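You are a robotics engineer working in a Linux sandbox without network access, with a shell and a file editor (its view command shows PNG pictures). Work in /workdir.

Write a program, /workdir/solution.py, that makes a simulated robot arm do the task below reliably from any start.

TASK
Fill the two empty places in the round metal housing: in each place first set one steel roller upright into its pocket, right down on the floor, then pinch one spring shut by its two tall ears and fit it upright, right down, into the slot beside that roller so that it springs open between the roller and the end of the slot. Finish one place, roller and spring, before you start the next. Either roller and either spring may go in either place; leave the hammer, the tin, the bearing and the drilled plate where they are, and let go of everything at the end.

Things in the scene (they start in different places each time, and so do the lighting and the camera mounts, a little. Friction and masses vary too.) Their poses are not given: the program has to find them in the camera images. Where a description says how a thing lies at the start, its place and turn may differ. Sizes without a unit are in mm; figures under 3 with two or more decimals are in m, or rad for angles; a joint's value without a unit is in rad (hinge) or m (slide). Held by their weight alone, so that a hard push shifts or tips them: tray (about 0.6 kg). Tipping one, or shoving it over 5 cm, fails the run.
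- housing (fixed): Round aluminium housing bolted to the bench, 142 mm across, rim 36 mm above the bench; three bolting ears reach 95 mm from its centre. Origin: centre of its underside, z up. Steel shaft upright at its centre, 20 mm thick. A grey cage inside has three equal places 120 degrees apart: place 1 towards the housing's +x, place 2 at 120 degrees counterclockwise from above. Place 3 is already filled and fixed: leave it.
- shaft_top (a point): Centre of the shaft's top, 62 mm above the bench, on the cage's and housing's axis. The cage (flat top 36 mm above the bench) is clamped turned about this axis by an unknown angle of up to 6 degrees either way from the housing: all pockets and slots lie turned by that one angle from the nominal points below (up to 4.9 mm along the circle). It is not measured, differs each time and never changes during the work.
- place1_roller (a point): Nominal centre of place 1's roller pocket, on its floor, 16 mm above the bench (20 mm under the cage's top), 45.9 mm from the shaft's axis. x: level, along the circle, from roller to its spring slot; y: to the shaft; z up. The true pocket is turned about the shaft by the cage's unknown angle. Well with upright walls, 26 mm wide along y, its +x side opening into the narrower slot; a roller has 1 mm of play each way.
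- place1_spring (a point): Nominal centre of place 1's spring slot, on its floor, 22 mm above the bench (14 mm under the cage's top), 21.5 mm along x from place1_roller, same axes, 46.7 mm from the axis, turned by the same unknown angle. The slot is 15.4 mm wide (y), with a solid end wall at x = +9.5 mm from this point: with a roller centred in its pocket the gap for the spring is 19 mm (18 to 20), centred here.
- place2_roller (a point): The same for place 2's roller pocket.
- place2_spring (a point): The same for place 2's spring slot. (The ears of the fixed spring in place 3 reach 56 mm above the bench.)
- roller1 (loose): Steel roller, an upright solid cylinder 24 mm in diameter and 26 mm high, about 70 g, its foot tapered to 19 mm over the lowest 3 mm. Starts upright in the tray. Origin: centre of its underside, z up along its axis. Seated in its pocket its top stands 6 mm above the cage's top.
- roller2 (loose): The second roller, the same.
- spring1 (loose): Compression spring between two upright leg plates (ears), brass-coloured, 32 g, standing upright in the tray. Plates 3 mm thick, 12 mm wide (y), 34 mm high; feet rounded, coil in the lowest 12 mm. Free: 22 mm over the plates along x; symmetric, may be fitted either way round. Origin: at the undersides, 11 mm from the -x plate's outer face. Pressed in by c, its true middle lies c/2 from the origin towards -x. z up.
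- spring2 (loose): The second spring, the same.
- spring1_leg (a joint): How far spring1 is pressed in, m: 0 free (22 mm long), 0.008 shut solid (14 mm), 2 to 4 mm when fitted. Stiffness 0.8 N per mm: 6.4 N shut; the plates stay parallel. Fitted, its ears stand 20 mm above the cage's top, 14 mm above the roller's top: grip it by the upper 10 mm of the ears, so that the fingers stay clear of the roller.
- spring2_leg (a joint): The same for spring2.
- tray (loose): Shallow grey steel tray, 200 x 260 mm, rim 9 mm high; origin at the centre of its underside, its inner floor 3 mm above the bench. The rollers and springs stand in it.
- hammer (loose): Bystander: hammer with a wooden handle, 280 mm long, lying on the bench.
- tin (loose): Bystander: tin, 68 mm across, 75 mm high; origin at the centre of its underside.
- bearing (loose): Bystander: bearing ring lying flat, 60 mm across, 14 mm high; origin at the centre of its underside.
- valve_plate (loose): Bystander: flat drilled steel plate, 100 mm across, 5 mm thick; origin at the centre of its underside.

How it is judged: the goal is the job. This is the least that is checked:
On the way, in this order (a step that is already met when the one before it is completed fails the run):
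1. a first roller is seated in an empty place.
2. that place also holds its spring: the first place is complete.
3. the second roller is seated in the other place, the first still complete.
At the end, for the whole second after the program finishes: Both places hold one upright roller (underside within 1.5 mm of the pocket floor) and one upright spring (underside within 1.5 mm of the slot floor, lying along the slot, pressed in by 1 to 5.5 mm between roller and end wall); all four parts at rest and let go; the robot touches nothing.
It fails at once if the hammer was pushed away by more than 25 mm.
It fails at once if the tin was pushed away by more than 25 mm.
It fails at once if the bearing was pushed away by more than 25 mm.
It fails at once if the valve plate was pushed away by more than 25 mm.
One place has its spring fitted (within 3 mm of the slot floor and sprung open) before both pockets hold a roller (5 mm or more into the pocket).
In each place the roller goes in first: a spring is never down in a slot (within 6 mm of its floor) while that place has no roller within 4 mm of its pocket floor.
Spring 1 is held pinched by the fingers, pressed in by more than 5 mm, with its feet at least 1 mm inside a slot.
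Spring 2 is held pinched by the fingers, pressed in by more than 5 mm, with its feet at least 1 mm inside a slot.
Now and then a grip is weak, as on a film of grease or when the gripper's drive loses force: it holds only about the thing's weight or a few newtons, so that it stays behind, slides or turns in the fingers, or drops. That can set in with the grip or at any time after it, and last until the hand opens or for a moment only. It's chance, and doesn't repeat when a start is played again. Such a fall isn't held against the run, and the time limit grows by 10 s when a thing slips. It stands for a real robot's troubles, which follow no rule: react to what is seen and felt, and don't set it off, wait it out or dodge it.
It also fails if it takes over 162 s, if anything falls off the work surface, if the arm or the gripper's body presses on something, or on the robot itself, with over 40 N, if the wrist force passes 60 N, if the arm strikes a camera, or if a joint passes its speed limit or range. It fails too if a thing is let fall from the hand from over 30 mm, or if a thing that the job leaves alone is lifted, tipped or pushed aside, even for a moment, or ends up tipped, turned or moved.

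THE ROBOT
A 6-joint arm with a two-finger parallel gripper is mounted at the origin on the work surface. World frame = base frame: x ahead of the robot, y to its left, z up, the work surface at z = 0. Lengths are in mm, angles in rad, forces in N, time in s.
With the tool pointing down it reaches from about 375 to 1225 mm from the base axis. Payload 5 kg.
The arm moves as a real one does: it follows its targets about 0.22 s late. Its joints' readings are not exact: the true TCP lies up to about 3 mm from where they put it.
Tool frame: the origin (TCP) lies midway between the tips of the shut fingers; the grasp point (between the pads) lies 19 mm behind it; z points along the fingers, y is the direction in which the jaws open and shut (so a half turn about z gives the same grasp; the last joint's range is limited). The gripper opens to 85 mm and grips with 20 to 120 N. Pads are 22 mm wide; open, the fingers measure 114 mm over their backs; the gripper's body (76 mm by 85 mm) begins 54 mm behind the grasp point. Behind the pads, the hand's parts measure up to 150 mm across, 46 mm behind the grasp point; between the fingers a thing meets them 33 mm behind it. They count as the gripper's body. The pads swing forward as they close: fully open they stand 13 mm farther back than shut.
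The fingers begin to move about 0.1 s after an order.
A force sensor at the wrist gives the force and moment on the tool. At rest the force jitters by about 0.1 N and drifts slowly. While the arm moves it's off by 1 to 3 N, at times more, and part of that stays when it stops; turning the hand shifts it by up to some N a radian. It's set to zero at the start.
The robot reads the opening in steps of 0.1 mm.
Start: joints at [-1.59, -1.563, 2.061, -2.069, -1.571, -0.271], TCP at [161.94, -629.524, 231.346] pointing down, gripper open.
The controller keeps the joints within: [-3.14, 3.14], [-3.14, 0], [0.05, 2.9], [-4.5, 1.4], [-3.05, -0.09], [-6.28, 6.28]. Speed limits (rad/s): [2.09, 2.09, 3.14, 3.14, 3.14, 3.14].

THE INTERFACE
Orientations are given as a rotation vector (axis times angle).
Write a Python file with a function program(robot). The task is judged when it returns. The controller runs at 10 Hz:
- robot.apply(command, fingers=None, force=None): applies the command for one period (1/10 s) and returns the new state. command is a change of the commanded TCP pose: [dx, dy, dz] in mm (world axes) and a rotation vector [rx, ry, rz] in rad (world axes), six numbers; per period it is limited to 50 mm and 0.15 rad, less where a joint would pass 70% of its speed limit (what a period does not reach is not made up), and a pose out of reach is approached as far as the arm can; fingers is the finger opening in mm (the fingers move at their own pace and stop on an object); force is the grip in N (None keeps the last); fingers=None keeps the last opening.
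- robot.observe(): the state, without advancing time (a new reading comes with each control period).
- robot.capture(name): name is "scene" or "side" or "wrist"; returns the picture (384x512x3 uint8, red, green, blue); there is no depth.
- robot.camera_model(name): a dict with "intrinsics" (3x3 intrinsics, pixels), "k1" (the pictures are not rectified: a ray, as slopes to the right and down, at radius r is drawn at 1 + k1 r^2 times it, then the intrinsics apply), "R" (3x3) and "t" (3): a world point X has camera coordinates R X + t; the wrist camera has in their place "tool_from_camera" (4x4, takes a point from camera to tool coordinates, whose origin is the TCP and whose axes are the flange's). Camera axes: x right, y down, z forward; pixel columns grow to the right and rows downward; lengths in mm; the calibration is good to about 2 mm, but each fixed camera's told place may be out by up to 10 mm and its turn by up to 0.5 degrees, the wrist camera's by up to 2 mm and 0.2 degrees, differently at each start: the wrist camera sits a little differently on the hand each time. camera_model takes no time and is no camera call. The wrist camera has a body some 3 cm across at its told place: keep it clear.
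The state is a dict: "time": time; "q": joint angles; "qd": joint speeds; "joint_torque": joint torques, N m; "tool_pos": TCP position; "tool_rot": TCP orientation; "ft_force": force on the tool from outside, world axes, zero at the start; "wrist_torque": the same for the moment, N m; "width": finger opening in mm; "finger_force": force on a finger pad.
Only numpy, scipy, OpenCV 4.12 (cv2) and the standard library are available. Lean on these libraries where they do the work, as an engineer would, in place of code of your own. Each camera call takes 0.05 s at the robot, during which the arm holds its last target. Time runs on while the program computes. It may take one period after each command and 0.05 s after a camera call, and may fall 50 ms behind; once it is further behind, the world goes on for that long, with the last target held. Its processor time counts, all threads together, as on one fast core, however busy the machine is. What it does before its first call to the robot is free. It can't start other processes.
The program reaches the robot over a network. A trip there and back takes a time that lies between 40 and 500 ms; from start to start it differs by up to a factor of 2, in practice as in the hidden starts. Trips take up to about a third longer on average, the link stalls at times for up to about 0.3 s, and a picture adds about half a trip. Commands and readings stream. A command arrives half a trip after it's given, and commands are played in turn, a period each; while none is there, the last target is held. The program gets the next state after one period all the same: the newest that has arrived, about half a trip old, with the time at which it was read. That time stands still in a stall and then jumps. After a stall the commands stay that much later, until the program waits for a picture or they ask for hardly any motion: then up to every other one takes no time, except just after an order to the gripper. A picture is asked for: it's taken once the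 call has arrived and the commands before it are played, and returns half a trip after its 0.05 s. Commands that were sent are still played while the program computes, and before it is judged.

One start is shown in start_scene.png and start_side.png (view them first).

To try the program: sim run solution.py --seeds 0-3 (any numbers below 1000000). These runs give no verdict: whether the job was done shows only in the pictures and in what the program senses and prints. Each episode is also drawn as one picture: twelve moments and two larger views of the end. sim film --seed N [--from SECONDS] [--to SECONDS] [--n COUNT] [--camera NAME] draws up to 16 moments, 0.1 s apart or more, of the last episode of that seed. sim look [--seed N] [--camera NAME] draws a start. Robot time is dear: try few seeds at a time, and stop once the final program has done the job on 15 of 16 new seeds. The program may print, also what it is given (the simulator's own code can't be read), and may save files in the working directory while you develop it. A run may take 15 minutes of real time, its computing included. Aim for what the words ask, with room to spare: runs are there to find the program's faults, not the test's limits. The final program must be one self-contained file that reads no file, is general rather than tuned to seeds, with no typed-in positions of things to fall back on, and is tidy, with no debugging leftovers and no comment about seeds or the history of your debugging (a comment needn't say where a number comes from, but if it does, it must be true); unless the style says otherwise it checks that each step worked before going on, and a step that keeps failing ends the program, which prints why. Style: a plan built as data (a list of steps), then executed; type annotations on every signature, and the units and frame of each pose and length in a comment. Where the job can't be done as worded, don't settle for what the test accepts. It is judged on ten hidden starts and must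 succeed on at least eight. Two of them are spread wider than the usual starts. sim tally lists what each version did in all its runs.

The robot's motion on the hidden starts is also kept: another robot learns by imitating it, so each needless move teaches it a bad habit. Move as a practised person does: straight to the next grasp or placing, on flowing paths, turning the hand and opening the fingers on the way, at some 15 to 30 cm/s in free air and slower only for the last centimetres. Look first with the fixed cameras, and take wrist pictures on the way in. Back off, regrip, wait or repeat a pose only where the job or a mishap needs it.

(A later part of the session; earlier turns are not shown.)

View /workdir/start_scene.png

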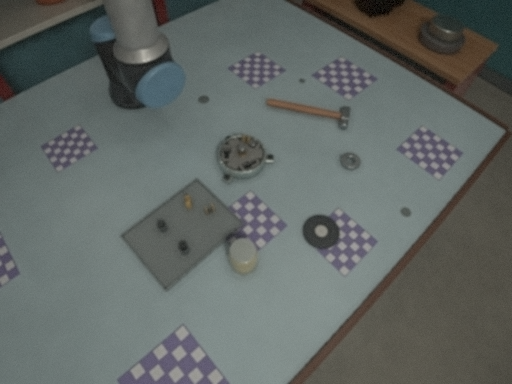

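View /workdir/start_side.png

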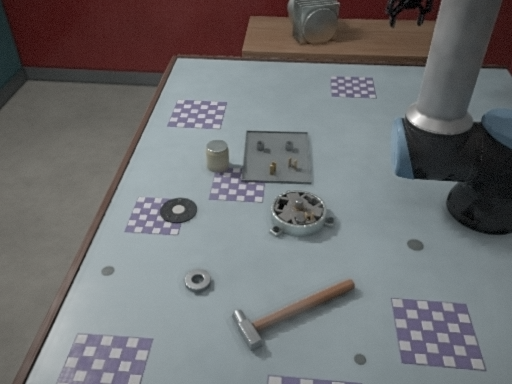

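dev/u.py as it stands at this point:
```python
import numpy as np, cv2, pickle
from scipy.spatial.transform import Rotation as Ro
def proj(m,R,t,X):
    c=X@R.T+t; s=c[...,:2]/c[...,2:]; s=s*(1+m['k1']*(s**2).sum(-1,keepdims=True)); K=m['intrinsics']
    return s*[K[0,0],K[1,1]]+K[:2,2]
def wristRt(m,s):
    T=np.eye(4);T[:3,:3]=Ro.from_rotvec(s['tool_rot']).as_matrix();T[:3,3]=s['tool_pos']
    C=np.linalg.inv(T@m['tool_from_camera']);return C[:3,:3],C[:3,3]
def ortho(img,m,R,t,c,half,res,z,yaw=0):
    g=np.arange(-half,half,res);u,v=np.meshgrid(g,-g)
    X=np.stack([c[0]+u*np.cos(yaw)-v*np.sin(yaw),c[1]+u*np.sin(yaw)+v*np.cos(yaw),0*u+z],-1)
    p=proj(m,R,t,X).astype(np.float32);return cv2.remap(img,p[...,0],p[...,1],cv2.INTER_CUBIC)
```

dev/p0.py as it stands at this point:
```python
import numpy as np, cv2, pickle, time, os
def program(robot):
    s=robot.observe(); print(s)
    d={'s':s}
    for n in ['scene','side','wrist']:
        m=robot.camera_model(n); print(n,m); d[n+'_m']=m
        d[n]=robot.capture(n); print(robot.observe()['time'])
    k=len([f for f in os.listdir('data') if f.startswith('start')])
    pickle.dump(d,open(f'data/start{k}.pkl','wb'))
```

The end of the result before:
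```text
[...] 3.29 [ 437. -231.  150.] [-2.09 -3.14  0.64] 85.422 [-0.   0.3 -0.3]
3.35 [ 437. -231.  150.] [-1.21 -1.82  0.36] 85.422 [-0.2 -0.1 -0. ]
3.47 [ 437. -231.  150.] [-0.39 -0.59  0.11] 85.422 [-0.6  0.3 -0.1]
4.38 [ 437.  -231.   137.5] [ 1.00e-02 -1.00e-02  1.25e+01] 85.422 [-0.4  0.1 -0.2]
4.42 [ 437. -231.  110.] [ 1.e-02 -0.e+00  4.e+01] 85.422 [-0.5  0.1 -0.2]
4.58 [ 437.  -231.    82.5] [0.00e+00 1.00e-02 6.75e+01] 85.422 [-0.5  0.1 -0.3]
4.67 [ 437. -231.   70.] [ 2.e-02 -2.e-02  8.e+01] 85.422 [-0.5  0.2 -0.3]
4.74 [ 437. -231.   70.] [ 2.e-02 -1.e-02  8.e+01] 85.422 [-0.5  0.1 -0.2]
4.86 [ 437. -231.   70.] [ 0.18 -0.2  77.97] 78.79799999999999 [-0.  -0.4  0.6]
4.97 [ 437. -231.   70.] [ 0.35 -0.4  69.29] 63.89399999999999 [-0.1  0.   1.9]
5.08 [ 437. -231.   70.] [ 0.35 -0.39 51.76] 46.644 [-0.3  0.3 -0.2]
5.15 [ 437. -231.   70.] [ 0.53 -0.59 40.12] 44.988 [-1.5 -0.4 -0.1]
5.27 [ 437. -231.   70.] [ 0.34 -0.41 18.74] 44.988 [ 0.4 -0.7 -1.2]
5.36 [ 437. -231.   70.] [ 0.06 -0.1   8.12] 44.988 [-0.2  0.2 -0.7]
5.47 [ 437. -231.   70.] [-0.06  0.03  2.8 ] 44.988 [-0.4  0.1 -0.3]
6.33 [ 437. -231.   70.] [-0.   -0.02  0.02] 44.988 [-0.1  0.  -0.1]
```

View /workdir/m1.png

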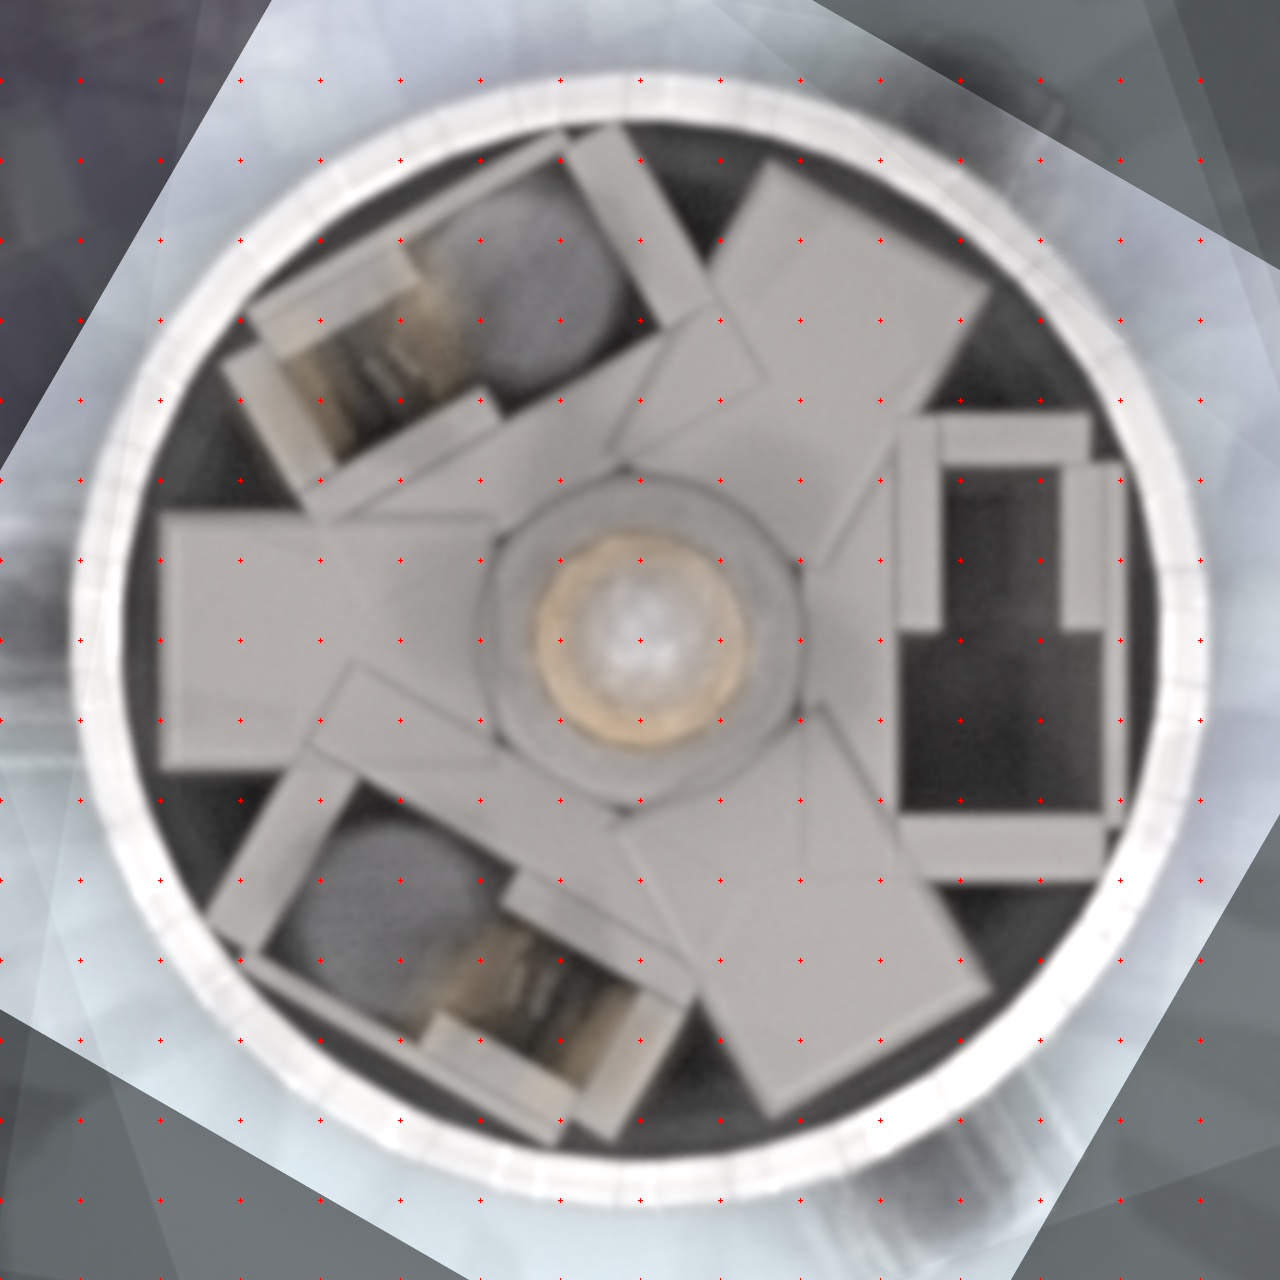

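```bash
cd /workdir; cat > dev/a2.py <<'E'
import sys;sys.path.insert(0,'dev')
from u import *
rows=[]
for k in (0,1):
    d=pickle.load(open(f'data/ex{k}.pkl','rb'));m=d['m'];C=np.linalg.inv(m['tool_from_camera'])
    im=np.mean([d['shots'][0][0],pickle.load(open(f'data/start{k}.pkl','rb'))['wrist']],0);S=8
    im=np.clip(255*(im/160)**.6,0,255).astype(np.uint8)
    o=cv2.resize(im,None,fx=S,fy=S,interpolation=cv2.INTER_CUBIC)
    e=np.array([(-.8,-.05,0),(-.55,-1.9,0)][k])
    for sg in (1,-1):
        X=np.array([[x,sg*y,z] for x in (-11,11) for y in (42.7,49.7) for z in (-13,-50.5)])+e
        for p in proj(m,C[:3,:3],C[:3,3],X): cv2.drawMarker(o,tuple(((p+.5)*S).astype(int).tolist()),(255,0,0),0,12)
    rows.append(np.hstack([o[235*S:345*S,70*S:185*S],o[235*S:345*S,310*S:425*S]]))
cv2.imwrite('m1.png',np.vstack(rows)[...,::-1])
E
python3 dev/a2.py
```

View /workdir/m1.png

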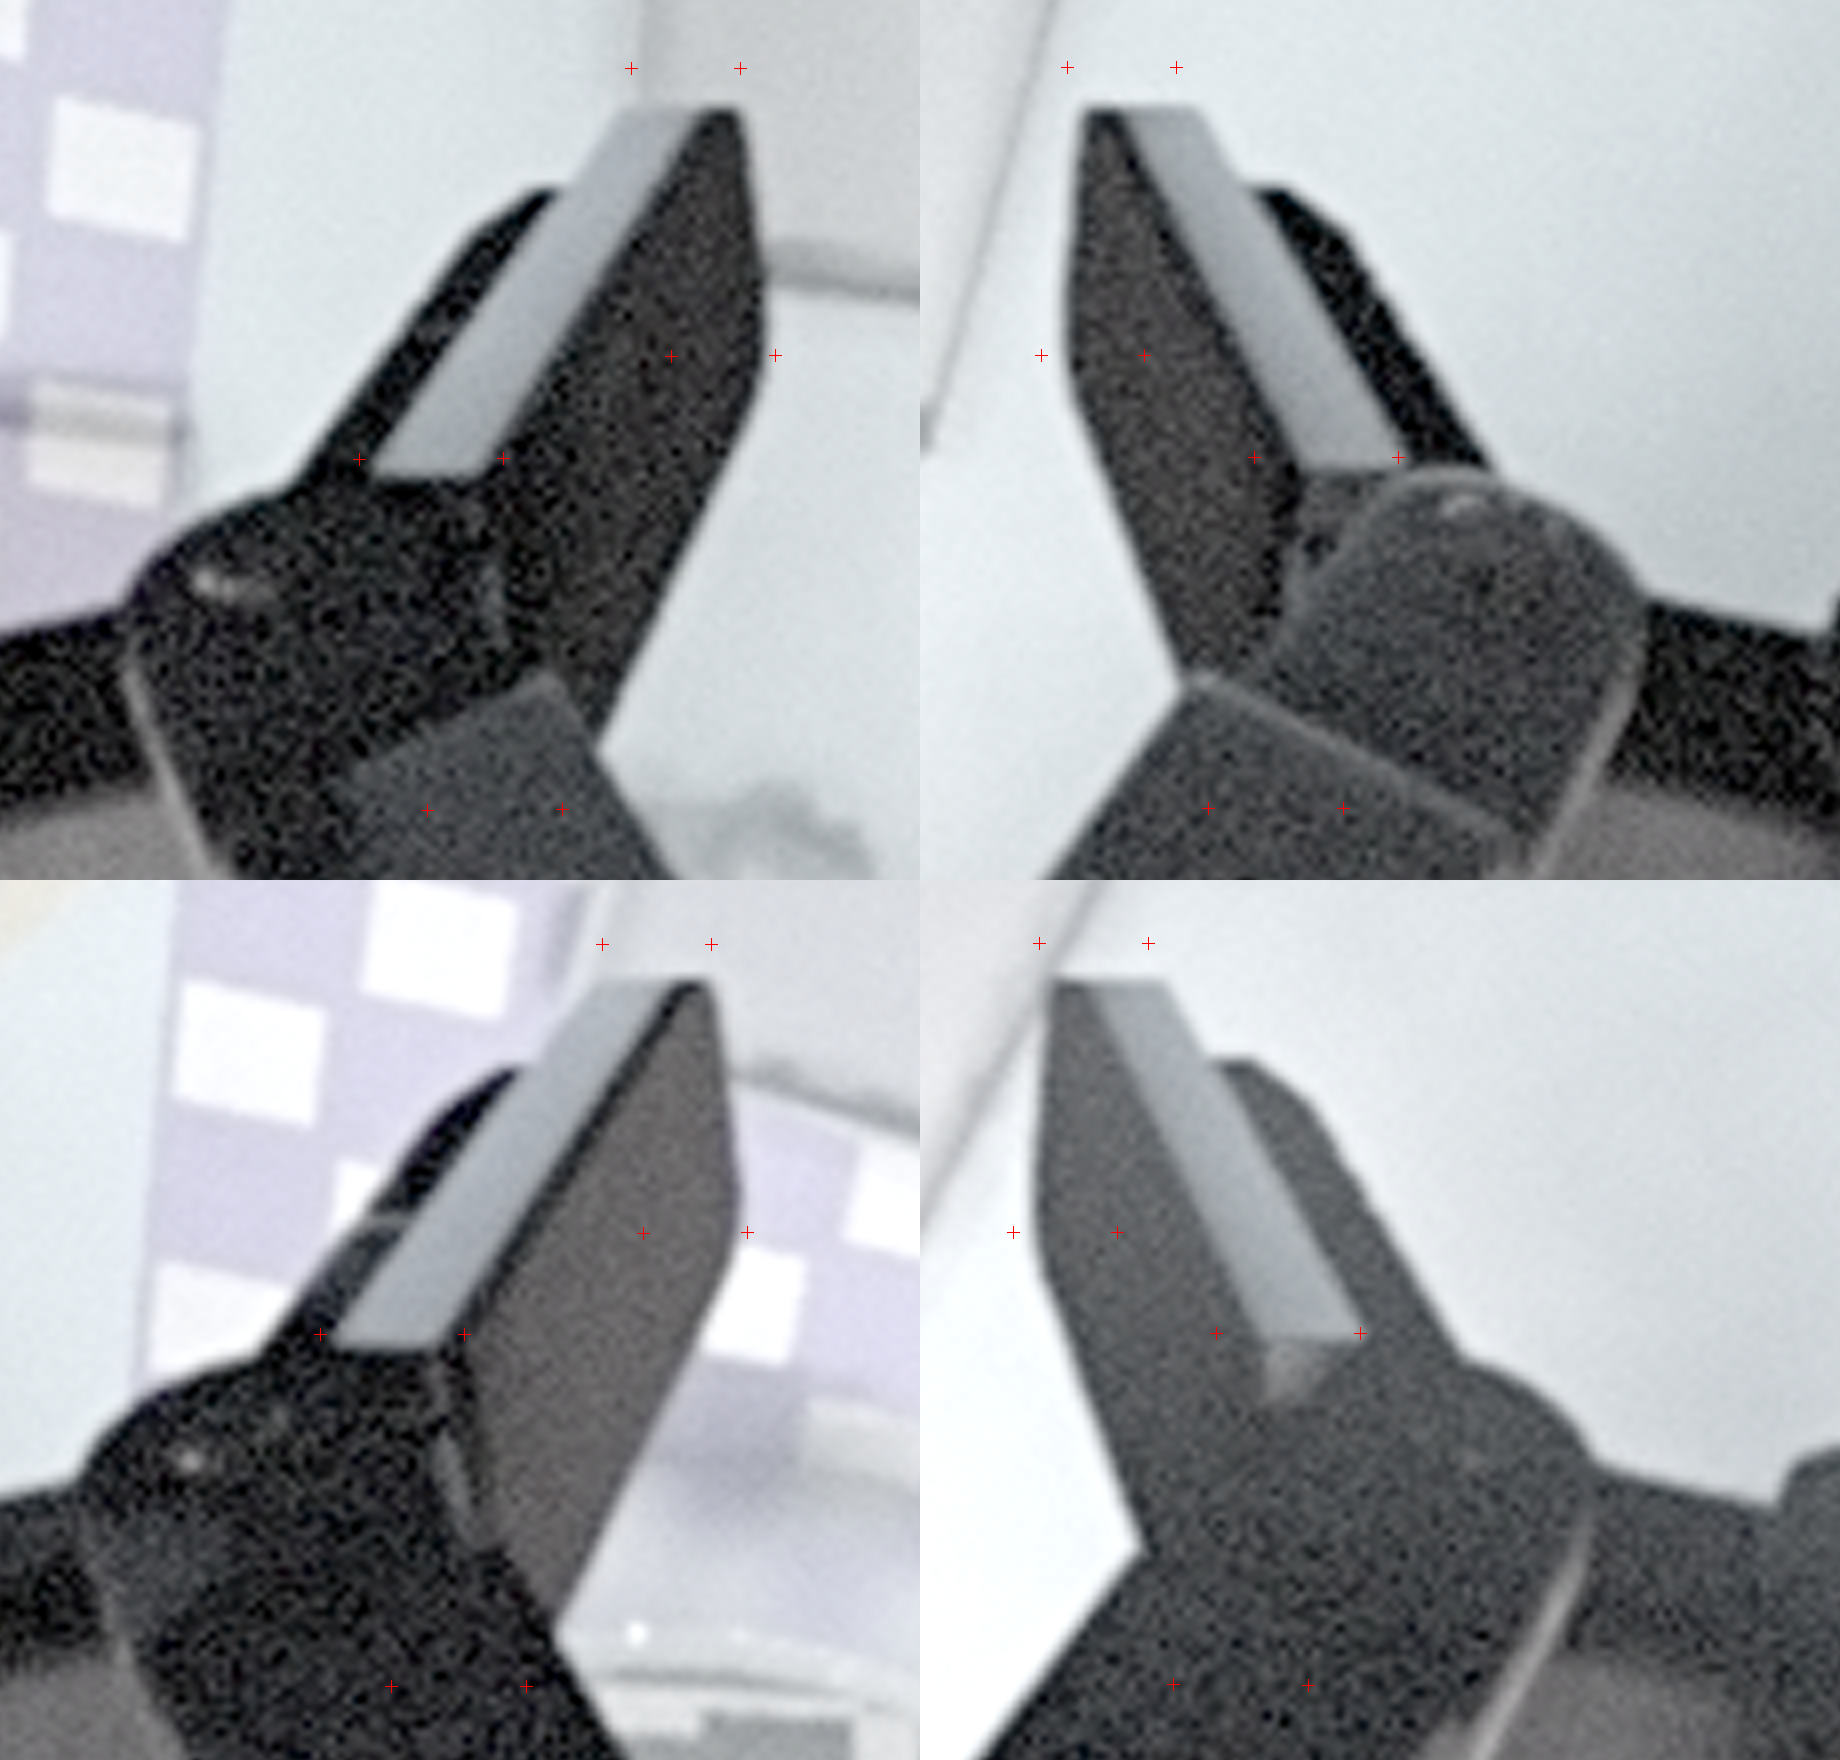

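```bash
cd /workdir; cat > dev/p2.py <<'E'
import numpy as np, cv2, pickle, time, os
from scipy.spatial.transform import Rotation as Ro
def program(robot):
    s=robot.observe()
    k=0 if abs(robot.camera_model('scene')['t'][0]+438.43)<.1 else 1
    H=np.array([(516,103,36),(624.45,62.4,36)][k]);a=np.radians([189.3,160.75][k])
    P=np.array(s['tool_pos']);R=Ro.from_rotvec(s['tool_rot'])
    log=[];shots=[]
    def go(p,Rn,f=None,v=300,shot=True):
        nonlocal P,R
        p=np.array(p,float);w=(Rn*R.inv()).as_rotvec();n=int(max(np.linalg.norm(p-P)/v*15,np.linalg.norm(w)*13,5));d=p-P;u0=0
        for i in range(1,n+1):
            u=i/n;u=u*u*(3-2*u);robot.apply(np.r_[d,w]*(u-u0),f);u0=u
        P=p;R=Rn
        for i in range(7): robot.apply(np.zeros(6))
        if shot: im=robot.capture('wrist');s=robot.observe();shots.append((im,s))
    def view(yaw,off,z,tx=0,ty=0,f=None):
        Rn=Ro.from_euler('z',yaw)*Ro.from_euler('x',np.pi)*Ro.from_euler('xy',[tx,ty])
        go(H-Rn.apply([off[0],off[1],z]),Rn,f)
    view(-1,(0,0),200);view(-1,(120,120),160);view(-1,(120,-120),160);view(-1,(30,0),50)
    view(0,(30,0),80,.45,0);view(0,(30,0),80,-.45,0);view(0,(30,0),80,0,.45);view(0,(30,0),80,0,-.45)
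    view(0,(45,70),50);view(0,(45,-70),50);view(0,(45,0),110,f=36);view(0,(45,0),45,f=24);view(1.5,(45,0),45,f=14);view(3,(45,0),45,f=0)
    b=a+np.pi;T=H+45*np.array([np.cos(b),np.sin(b),0])
    Rn=Ro.from_euler('z',b+np.pi)*Ro.from_euler('x',np.pi)
    go(T+[0,0,40],Rn);go(T+[0,0,5],Rn)
    f0=robot.observe()['ft_force'][2]
    for i in range(110):
        s=robot.apply([0,0,-.1,0,0,0]);P[2]-=.1;log.append((P.copy(),s))
        if s['ft_force'][2]-f0>8:break
    for i in range(10): s=robot.apply([0]*6);log.append((P.copy(),s))
    for p,s in log[-26:]:print(p[2].round(2),s['tool_pos'].round(2),s['ft_force'].round(1))
    go(T+[0,0,30],Rn,shot=False)
    pickle.dump(dict(m=robot.camera_model('wrist'),shots=shots,log=log),open(f'data/cal{k}.pkl','wb'))
E
sim run dev/p2.py --seeds 0-1
```

```text
seed 0: ran (51.78 s)
  peaks (forces smoothed over 0.04 s; joint_speed as a share of its limit): {'wrist_N': 44.82, 'joint_speed': 0.49}
  printed:
    36.2 [560.42 110.25  36.92] [ 0.5 -1.   0. ]
    36.1 [560.39 110.24  36.81] [ 0.4 -0.9 -0. ]
    36.0 [560.43 110.26  36.74] [ 0.5 -0.9 -0.2]
    35.9 [560.41 110.24  36.65] [ 0.5 -1.1 -0.1]
    35.8 [560.42 110.25  36.56] [ 0.4 -0.9  0.1]
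    35.7 [560.39 110.25  36.44] [ 0.3 -0.9  0.1]
    35.6 [560.43 110.26  36.38] [ 0.5 -1.   0. ]
    35.5 [560.42 110.25  36.25] [ 0.5 -0.9 -0. ]
    35.4 [560.42 110.25  36.2 ] [ 0.4 -0.9 -0. ]
    35.3 [560.43 110.23  36.08] [ 0.5 -0.8  0.1]
    35.2 [560.44 110.26  35.97] [ 0.4 -0.7  0.1]
    35.1 [560.41 110.26  35.84] [ 0.4 -0.7  0.1]
    35.0 [560.42 110.24  35.73] [ 0.3 -0.8  0.2]
    34.9 [560.44 110.23  35.66] [-0.5 -0.6  2. ]
    34.8 [560.43 110.25  35.63] [-1.9 -0.7  4.2]
    34.7 [560.47 110.25  35.59] [-5.7 -0.8 11. ]
    34.7 [560.46 110.25  35.56] [-7.9 -0.9 15.1]
    34.7 [560.48 110.24  35.53] [-10.5  -1.   19.9]
    34.7 [560.49 110.26  35.52] [-12.8  -0.9  23.7]
    34.7 [560.51 110.23  35.52] [-14.1  -1.1  26.2]
    34.7 [560.53 110.23  35.48] [-17.8  -1.   32.4]
    34.7 [560.54 110.22  35.45] [-20.   -1.1  36.4]
    34.7 [560.56 110.22  35.44] [-20.9  -1.   38.2]
    34.7 [560.55 110.2   35.45] [-21.3  -1.2  38.8]
    34.7 [560.57 110.23  35.45] [-21.4  -1.2  39.1]
    34.7 [560.53 110.24  35.44] [-21.5  -1.1  39.1]
seed 1: ran (52.78 s)
  peaks (forces smoothed over 0.04 s; joint_speed as a share of its limit): {'wrist_N': 35.53, 'joint_speed': 0.51}
  printed:
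    36.1 [666.92  47.57  36.84] [-0.9  0.3  0.2]
    36.0 [666.93  47.56  36.73] [-0.8  0.3  0.2]
    35.9 [666.93  47.56  36.64] [-1.   0.2  0.2]
    35.8 [666.92  47.56  36.55] [-0.8  0.3  0.3]
    35.7 [666.96  47.56  36.48] [-0.8  0.2  0.3]
    35.6 [666.93  47.58  36.33] [-0.8  0.3  0.3]
    35.5 [666.92  47.58  36.26] [-0.6  0.2  0.3]
    35.4 [666.95  47.55  36.16] [-0.6  0.4  0.4]
    35.3 [666.91  47.56  36.01] [-0.6  0.4  0.5]
    35.2 [666.94  47.57  35.92] [-0.5  0.4  0.5]
    35.1 [666.94  47.57  35.84] [-0.5  0.4  0.4]
    35.0 [666.94  47.58  35.71] [-0.5  0.4  0.4]
    34.9 [666.93  47.59  35.65] [-0.6  0.5  0.5]
    34.8 [666.97  47.58  35.6 ] [-2.8  0.8  4.6]
    34.7 [666.93  47.59  35.55] [-4.5  0.9  7.1]
    34.6 [666.96  47.55  35.52] [-6.2  1.1 10.2]
    34.6 [666.99  47.55  35.52] [-8.2  1.2 13.6]
    34.6 [667.    47.57  35.5 ] [-10.    1.4  16.6]
    34.6 [667.    47.57  35.47] [-11.7   1.4  19.7]
    34.6 [667.02  47.57  35.48] [-13.3   1.6  22.2]
    34.6 [667.03  47.57  35.44] [-15.6   1.9  26.1]
    34.6 [667.05  47.57  35.45] [-17.4   2.   29. ]
    34.6 [667.05  47.54  35.41] [-18.2   2.1  30.2]
    34.6 [667.04  47.59  35.39] [-18.5   2.1  30.8]
    34.6 [667.05  47.57  35.43] [-18.6   2.2  30.8]
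    34.6 [667.05  47.58  35.41] [-18.6   2.   30.9]
seed 0 drawn, picture: /workdir/pics/film_6_0.png
seed 1 drawn, picture: /workdir/pics/film_6_1.png
2 run
```

```bash
cd /workdir; cat > dev/a3.py <<'E'
import sys;sys.path.insert(0,'dev')
from u import *
from scipy.optimize import least_squares
from scipy.ndimage import map_coordinates
np.set_printoptions(precision=3,suppress=True,linewidth=150)
def seg(a,b):
    a=np.array(a,float);b=np.array(b,float);L=np.linalg.norm(b-a);u=np.linspace(1.5,L-1.5,max(2,int(L/2)))[:,None];d=(b-a)/L
    return a+d*u,np.tile([d[1],-d[0]],(len(u),1))
poly=[(32,-22),(58,-22),(58,1),(52.7,1),(52.7,22),(37.3,22),(37.3,1),(32,1)]
segs=list(zip(poly,poly[1:]+poly[:1]))
outer=[((37,-30),(56,-30)),((56,28),(36,28)),((61,22),(61,-15)),((-60,-16),(-60,16)),((-60,16),(-42,16)),((-46,-16),(-60,-16))]
P=[];N=[]
for k in range(3):
    r=Ro.from_euler('z',k*2*np.pi/3).as_matrix()[:2,:2]
    for a,b in (segs if k<2 else [])+outer:
        p,n=seg(a,b);P.append(p@r.T);N.append(n@r.T)
t=np.linspace(0,2*np.pi,100);c=np.c_[np.cos(t),np.sin(t)];P.append(c*65);N.append(c)
P=np.vstack(P);N=np.vstack(N)
N[:]=N
for k in (0,1):
    d=pickle.load(open(f'data/cal{k}.pkl','rb'));m0=d['m'];shots=d['shots'][:14]+pickle.load(open(f'data/ex{k}.pkl','rb'))['shots'][3:7]
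    H=np.array([(516,103,36),(624.45,62.4,35.8)][k]);a=np.radians([189.3,160.75][k])
    def pr(x,s,PP):
        m=dict(m0);K=m['intrinsics'].copy();K[0,0]*=1+x[10];K[1,1]*=1+x[10];K[:2,2]+=x[11:13];m['intrinsics']=K;m['k1']=m0['k1']+x[13]
        D=np.eye(4);D[:3,3]=x[4:7];T=m0['tool_from_camera'].copy();T[:3,3]+=x[4:7];T[:3,:3]=Ro.from_rotvec(x[7:10]).as_matrix()@T[:3,:3];m['tool_from_camera']=T
        X=Ro.from_rotvec([x[15],x[16],0]).apply(Ro.from_euler('z',a+x[3]).apply(np.c_[PP,np.zeros(len(PP))]))+H+x[:3]
        return proj(m,*wristRt(m,s),X)
    x=np.zeros(17)
    for it in range(4):
        obs=[]
        for im,s in shots:
            g=cv2.GaussianBlur(im.mean(2),(0,0),.6);p=pr(x,s,P);n=pr(x,s,P+N*.1)-p;tt=pr(x,s,P+N[:,::-1]*[.1,-.1])-p
            nn=tt[:,::-1]*[1,-1];nn*=np.sign((nn*n).sum(1))[:,None]/np.linalg.norm(nn,axis=1)[:,None]
            W=[3.5,2,1.5,1.5][it];o=np.arange(-W,W+.01,.125);q=p[:,None]+o[None,:,None]*nn[:,None]
            f=lambda e:map_coordinates(g,(q+e*nn[:,None])[...,::-1].transpose(2,0,1),order=3,mode='nearest')
            dg=np.abs(f(.5)-f(-.5));j=dg.argmax(1);ok=(j>0)&(j<len(o)-1)&(dg.max(1)>12)&(p[:,1]<235)&(p>4).all(1)&(p[:,0]<508)
            obs.append((ok,q[np.arange(len(q)),j],nn))
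        def res(x,w):
            return np.concatenate([((pr(x,s,P)-q)*nn).sum(1)[ok] for (im,s),(ok,q,nn) in zip(shots,obs)]+[x[10:14]*w])
        r=least_squares(res,x,args=(np.array([1,.01,.01,1]),),loss='soft_l1',f_scale=.3,x_scale='jac');x=r.x
    for w in ([1,.01,.01,1],[1e5,1e3,1e3,1e5]):
        r=least_squares(res,x,args=(np.array(w),),loss='soft_l1',f_scale=.3,x_scale='jac');y=r.x
        print(k,'H',y[:3],np.degrees(y[[3,15,16]]),'cam',y[4:7],np.degrees(y[7:10]),'intr',y[10:14],np.median(abs(r.fun)),len(r.fun))
E
python3 dev/a3.py
```

```text
0 H [ 0.055 -0.224 -0.745] [-0.308  0.133  0.001] cam [ 0.591 -0.851  1.157] [-0.301 -0.209  0.362] intr [-0.003 -0.208  1.25  -0.002] 0.25387015456130846 6957
0 H [ 0.045 -0.212 -0.766] [-0.315  0.098 -0.044] cam [ 0.656 -0.811  0.723] [-0.329  0.054  0.359] intr [-0. -0.  0.  0.] 0.3088559671866159 6957
1 H [ 0.012 -0.001 -0.699] [-0.195 -0.008 -0.051] cam [0.346 1.323 0.37 ] [-0.208 -0.139  0.35 ] intr [ 0.    -0.182  1.117 -0.003] 0.2501234389134672 7102
1 H [ 0.004  0.007 -0.686] [-0.193 -0.027 -0.05 ] cam [0.337 1.351 0.451] [-0.234  0.07   0.345] intr [ 0. -0.  0. -0.] 0.2564941622376795 7102
```

```bash
cd /workdir; cat > dev/a4.py <<'E'
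import sys;sys.path.insert(0,'dev')
from u import *
rows=[]
for k in (0,1):
    im=pickle.load(open(f'data/start{k}.pkl','rb'))['wrist'];S=4
    im=np.clip(255*(im/160)**.6,0,255).astype(np.uint8)
    o=cv2.resize(im,None,fx=S,fy=S,interpolation=cv2.INTER_CUBIC)
    for x in range(20,500,20):
        for y in range(240,384,20): cv2.drawMarker(o,(x*S+2,y*S+2),(255,0,0) if x%100 else (0,255,0),0,6)
    rows.append(o[230*S:,10*S:490*S])
cv2.imwrite('m1.png',np.vstack(rows)[...,::-1])
E
python3 dev/a4.py
```

View /workdir/m1.png

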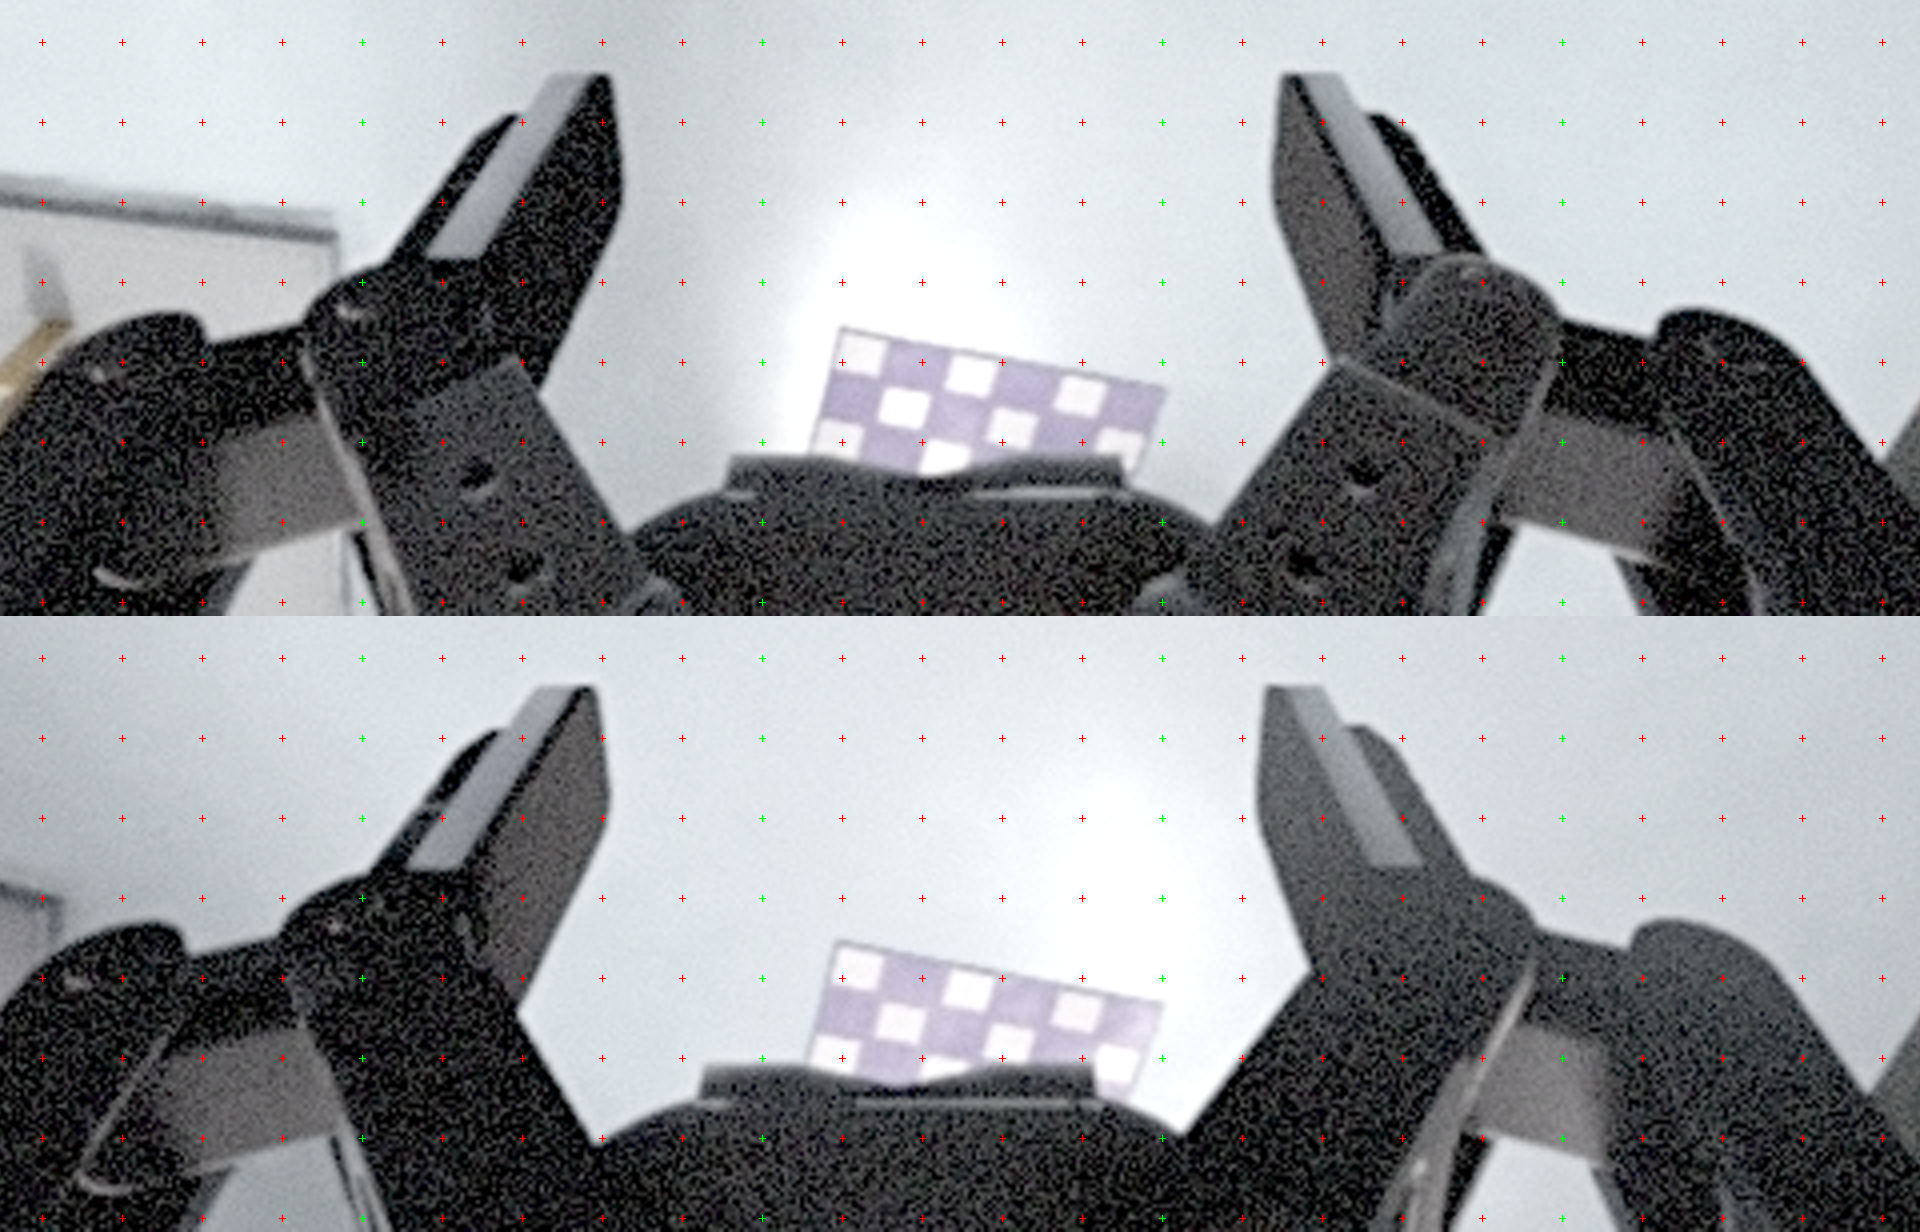

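```bash
cd /workdir; cat > dev/a5.py <<'E'
import sys;sys.path.insert(0,'dev')
from u import *
from scipy.optimize import least_squares
from scipy.ndimage import map_coordinates
np.set_printoptions(precision=2,suppress=True,linewidth=150)
cal=[([.656,-.811,.723],[-.329,.054,.359]),([.337,1.351,.451],[-.234,.07,.345])]
D=[pickle.load(open(f'data/start{k}.pkl','rb')) for k in (0,1)];m=D[0]['wrist_m']
Ts=[]
for t,r in cal:
    T=m['tool_from_camera'].copy();T[:3,3]+=t;T[:3,:3]=Ro.from_rotvec(np.radians(r)).as_matrix()@T[:3,:3];Ts.append(T)
def bp(z,ax,v):
    p=np.array([z[0]/4+9.5,z[1]/4+229.5]);K=m['intrinsics'];d=Ts[0][:3,:3]@np.r_[(p-K[:2,2])/K[0,0],1];o=Ts[0][:3,3]
    return o+d*(v-o[ax])/d[ax]
S=[((562,73),(602,73),0,10),((612,85),(622,175),1,-42.7),((616,220),(560,345),1,-42.7),((468,145),(400,245),0,6.5),((555,418),(612,510),0,19),((220,342),(290,327),0,6.5),((745,455),(805,456),2,-71),((732,462),(726,482),2,-71)]
G=[cv2.GaussianBlur(d['wrist'].mean(2),(0,0),.7) for d in D]
u=np.linspace(0,1,12)[:,None]
def pj(X,k,sg):
    C=np.linalg.inv(Ts[k]);return proj(m,C[:3,:3],C[:3,3],X*[1,sg,1])
for a,b,ax,v in S:
    x0=np.r_[bp(a,ax,v),bp(b,ax,v)];x=x0
    for it in range(3):
        obs=[]
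        for k in (0,1):
            for sg in (1,-1):
                p=pj(x[:3]+(x[3:]-x[:3])*u,k,sg);t=p[-1]-p[0];n=t[::-1]*[1,-1]/np.linalg.norm(t)
                o=np.arange(-3,3,.05);q=p[:,None]+o[None,:,None]*n
                f=lambda e:map_coordinates(G[k],(q+e*n)[...,::-1].transpose(2,0,1),order=3,mode='nearest')
                j=np.abs(f(.6)-f(-.6)).argmax(1);obs.append((k,sg,q[np.arange(12),j],n))
        w=np.ones(6)*.15
        r=least_squares(lambda x:np.r_[np.concatenate([(pj(x[:3]+(x[3:]-x[:3])*u,k,sg)-q)@n for k,sg,q,n in obs]),(x-x0)*w],x,loss='soft_l1',f_scale=.3);x=r.x
    print(x0,x,r.fun[:48].reshape(4,12).mean(1))
E
python3 dev/a5.py
```

```text
[ 10.   -48.87 -14.4   10.   -43.76 -14.49] [  9.54 -48.87 -14.37   9.53 -43.76 -14.48] [-0.61 -0.8  -0.79 -0.56]
[  8.23 -42.7  -14.46  -4.9  -42.7  -15.03] [  8.16 -42.73 -13.84  -4.88 -42.25 -15.12] [ 0.12 -0.04 -0.1   0.03]
[ -8.79 -42.7  -19.13  -9.19 -42.7  -40.19] [ -7.08 -41.43 -19.02  -6.04 -40.76 -40.06] [ 0.2   0.1  -0.08 -0.03]
[  6.5  -56.96 -24.84   6.5  -56.51 -42.81] [ 10.49 -52.77 -24.98  10.72 -53.61 -42.75] [ 0.38  0.44 -0.2   0.05]
[ 19.   -26.6  -77.58  19.   -20.21 -85.16] [ 16.79 -26.11 -77.31  17.42 -19.83 -84.95] [-0.02 -0.06 -0.01  0.04]
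[  6.5  -66.88 -56.27   6.5  -61.39 -54.43] [  7.01 -66.23 -56.44  12.61 -40.76 -54.55] [-0.85  0.01  0.48  0.31]
[  8.19 -14.95 -71.     8.02 -10.12 -71.  ] [  8.35 -14.96 -71.13   8.46 -10.13 -71.25] [-0.23 -1.16 -0.3  -0.11]
[  7.46 -16.06 -71.     5.34 -16.72 -71.  ] [  6.39 -16.6  -71.33   7.42 -16.38 -70.51] [ 0.91  1.43 -0.03 -0.46]
```

```bash
cd /workdir; cat > dev/a6.py <<'E'
import sys;sys.path.insert(0,'dev')
from u import *
cal=[([.656,-.811,.723],[-.329,.054,.359]),([.337,1.351,.451],[-.234,.07,.345])]
a=[]
for k in (0,1):
    d=pickle.load(open(f'data/ex{k}.pkl','rb'));m=dict(d['m']);t,r=cal[k]
    T=m['tool_from_camera'].copy();T[:3,3]+=t;T[:3,:3]=Ro.from_rotvec(np.radians(r)).as_matrix()@T[:3,:3];m['tool_from_camera']=T
    im,s=d['shots'][0]
    a.append(ortho(im,m,*wristRt(m,s),[(445,-235),(581,-202)][k],160,1/3,8.3,[.09,-.1][k]))
cv2.imwrite('m1.png',np.clip(np.hstack(a)[...,::-1]*1.4,0,255).astype(np.uint8))
E
python3 dev/a6.py
```

View /workdir/m1.png

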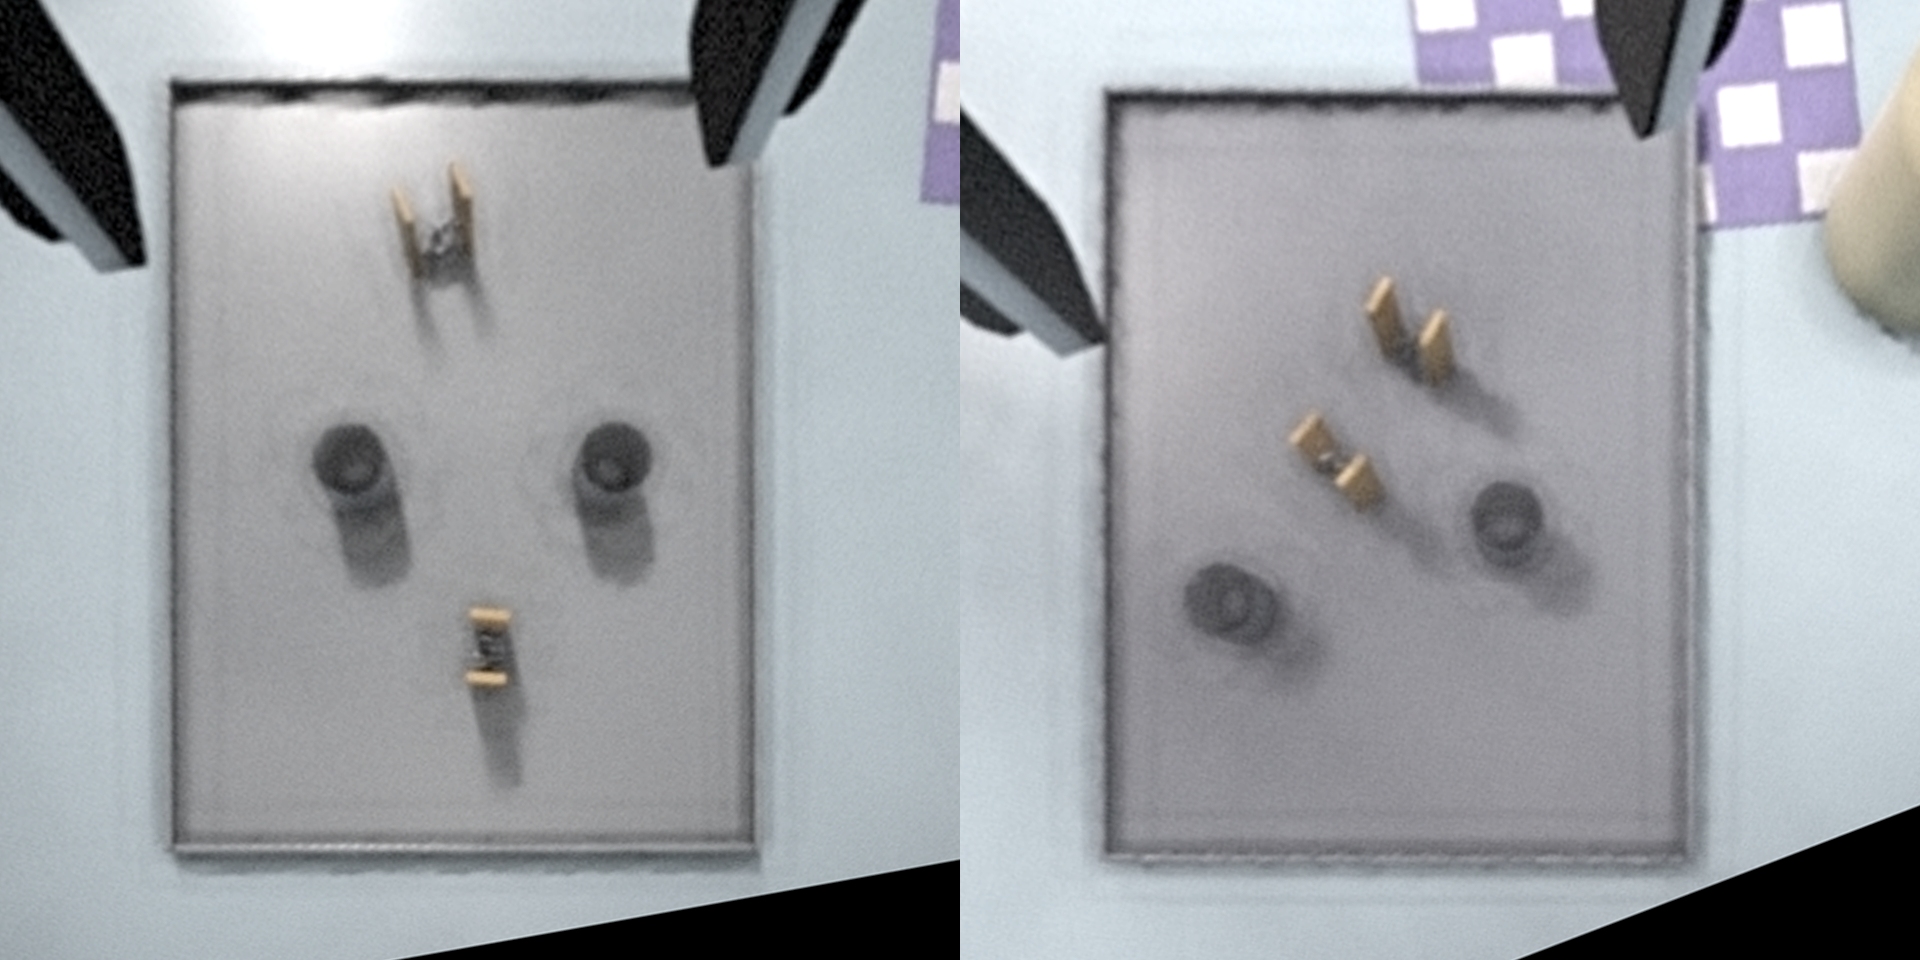

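```bash
cd /workdir; sed -i 's/; print(s)//; s/; print(n,m)//; s/; print(robot.observe()\[.time.\])//' dev/p0.py; sed -i "s/k=len.*/k='_%d'%abs(d['scene_m']['t'][0]*1000)/" dev/p0.py; sim run dev/p0.py --seeds 2-21 | grep -c ran; ls data
```

```text
20
cal0.pkl
cal1.pkl
ex0.pkl
ex1.pkl
start0.pkl
start1.pkl
start_404028.pkl
start_409597.pkl
start_420130.pkl
start_424586.pkl
start_427772.pkl
start_429461.pkl
start_429632.pkl
start_432297.pkl
start_434967.pkl
start_438580.pkl
start_454840.pkl
start_458177.pkl
start_459934.pkl
start_462336.pkl
start_467162.pkl
start_468189.pkl
start_472053.pkl
start_485341.pkl
start_485795.pkl
start_488959.pkl
```

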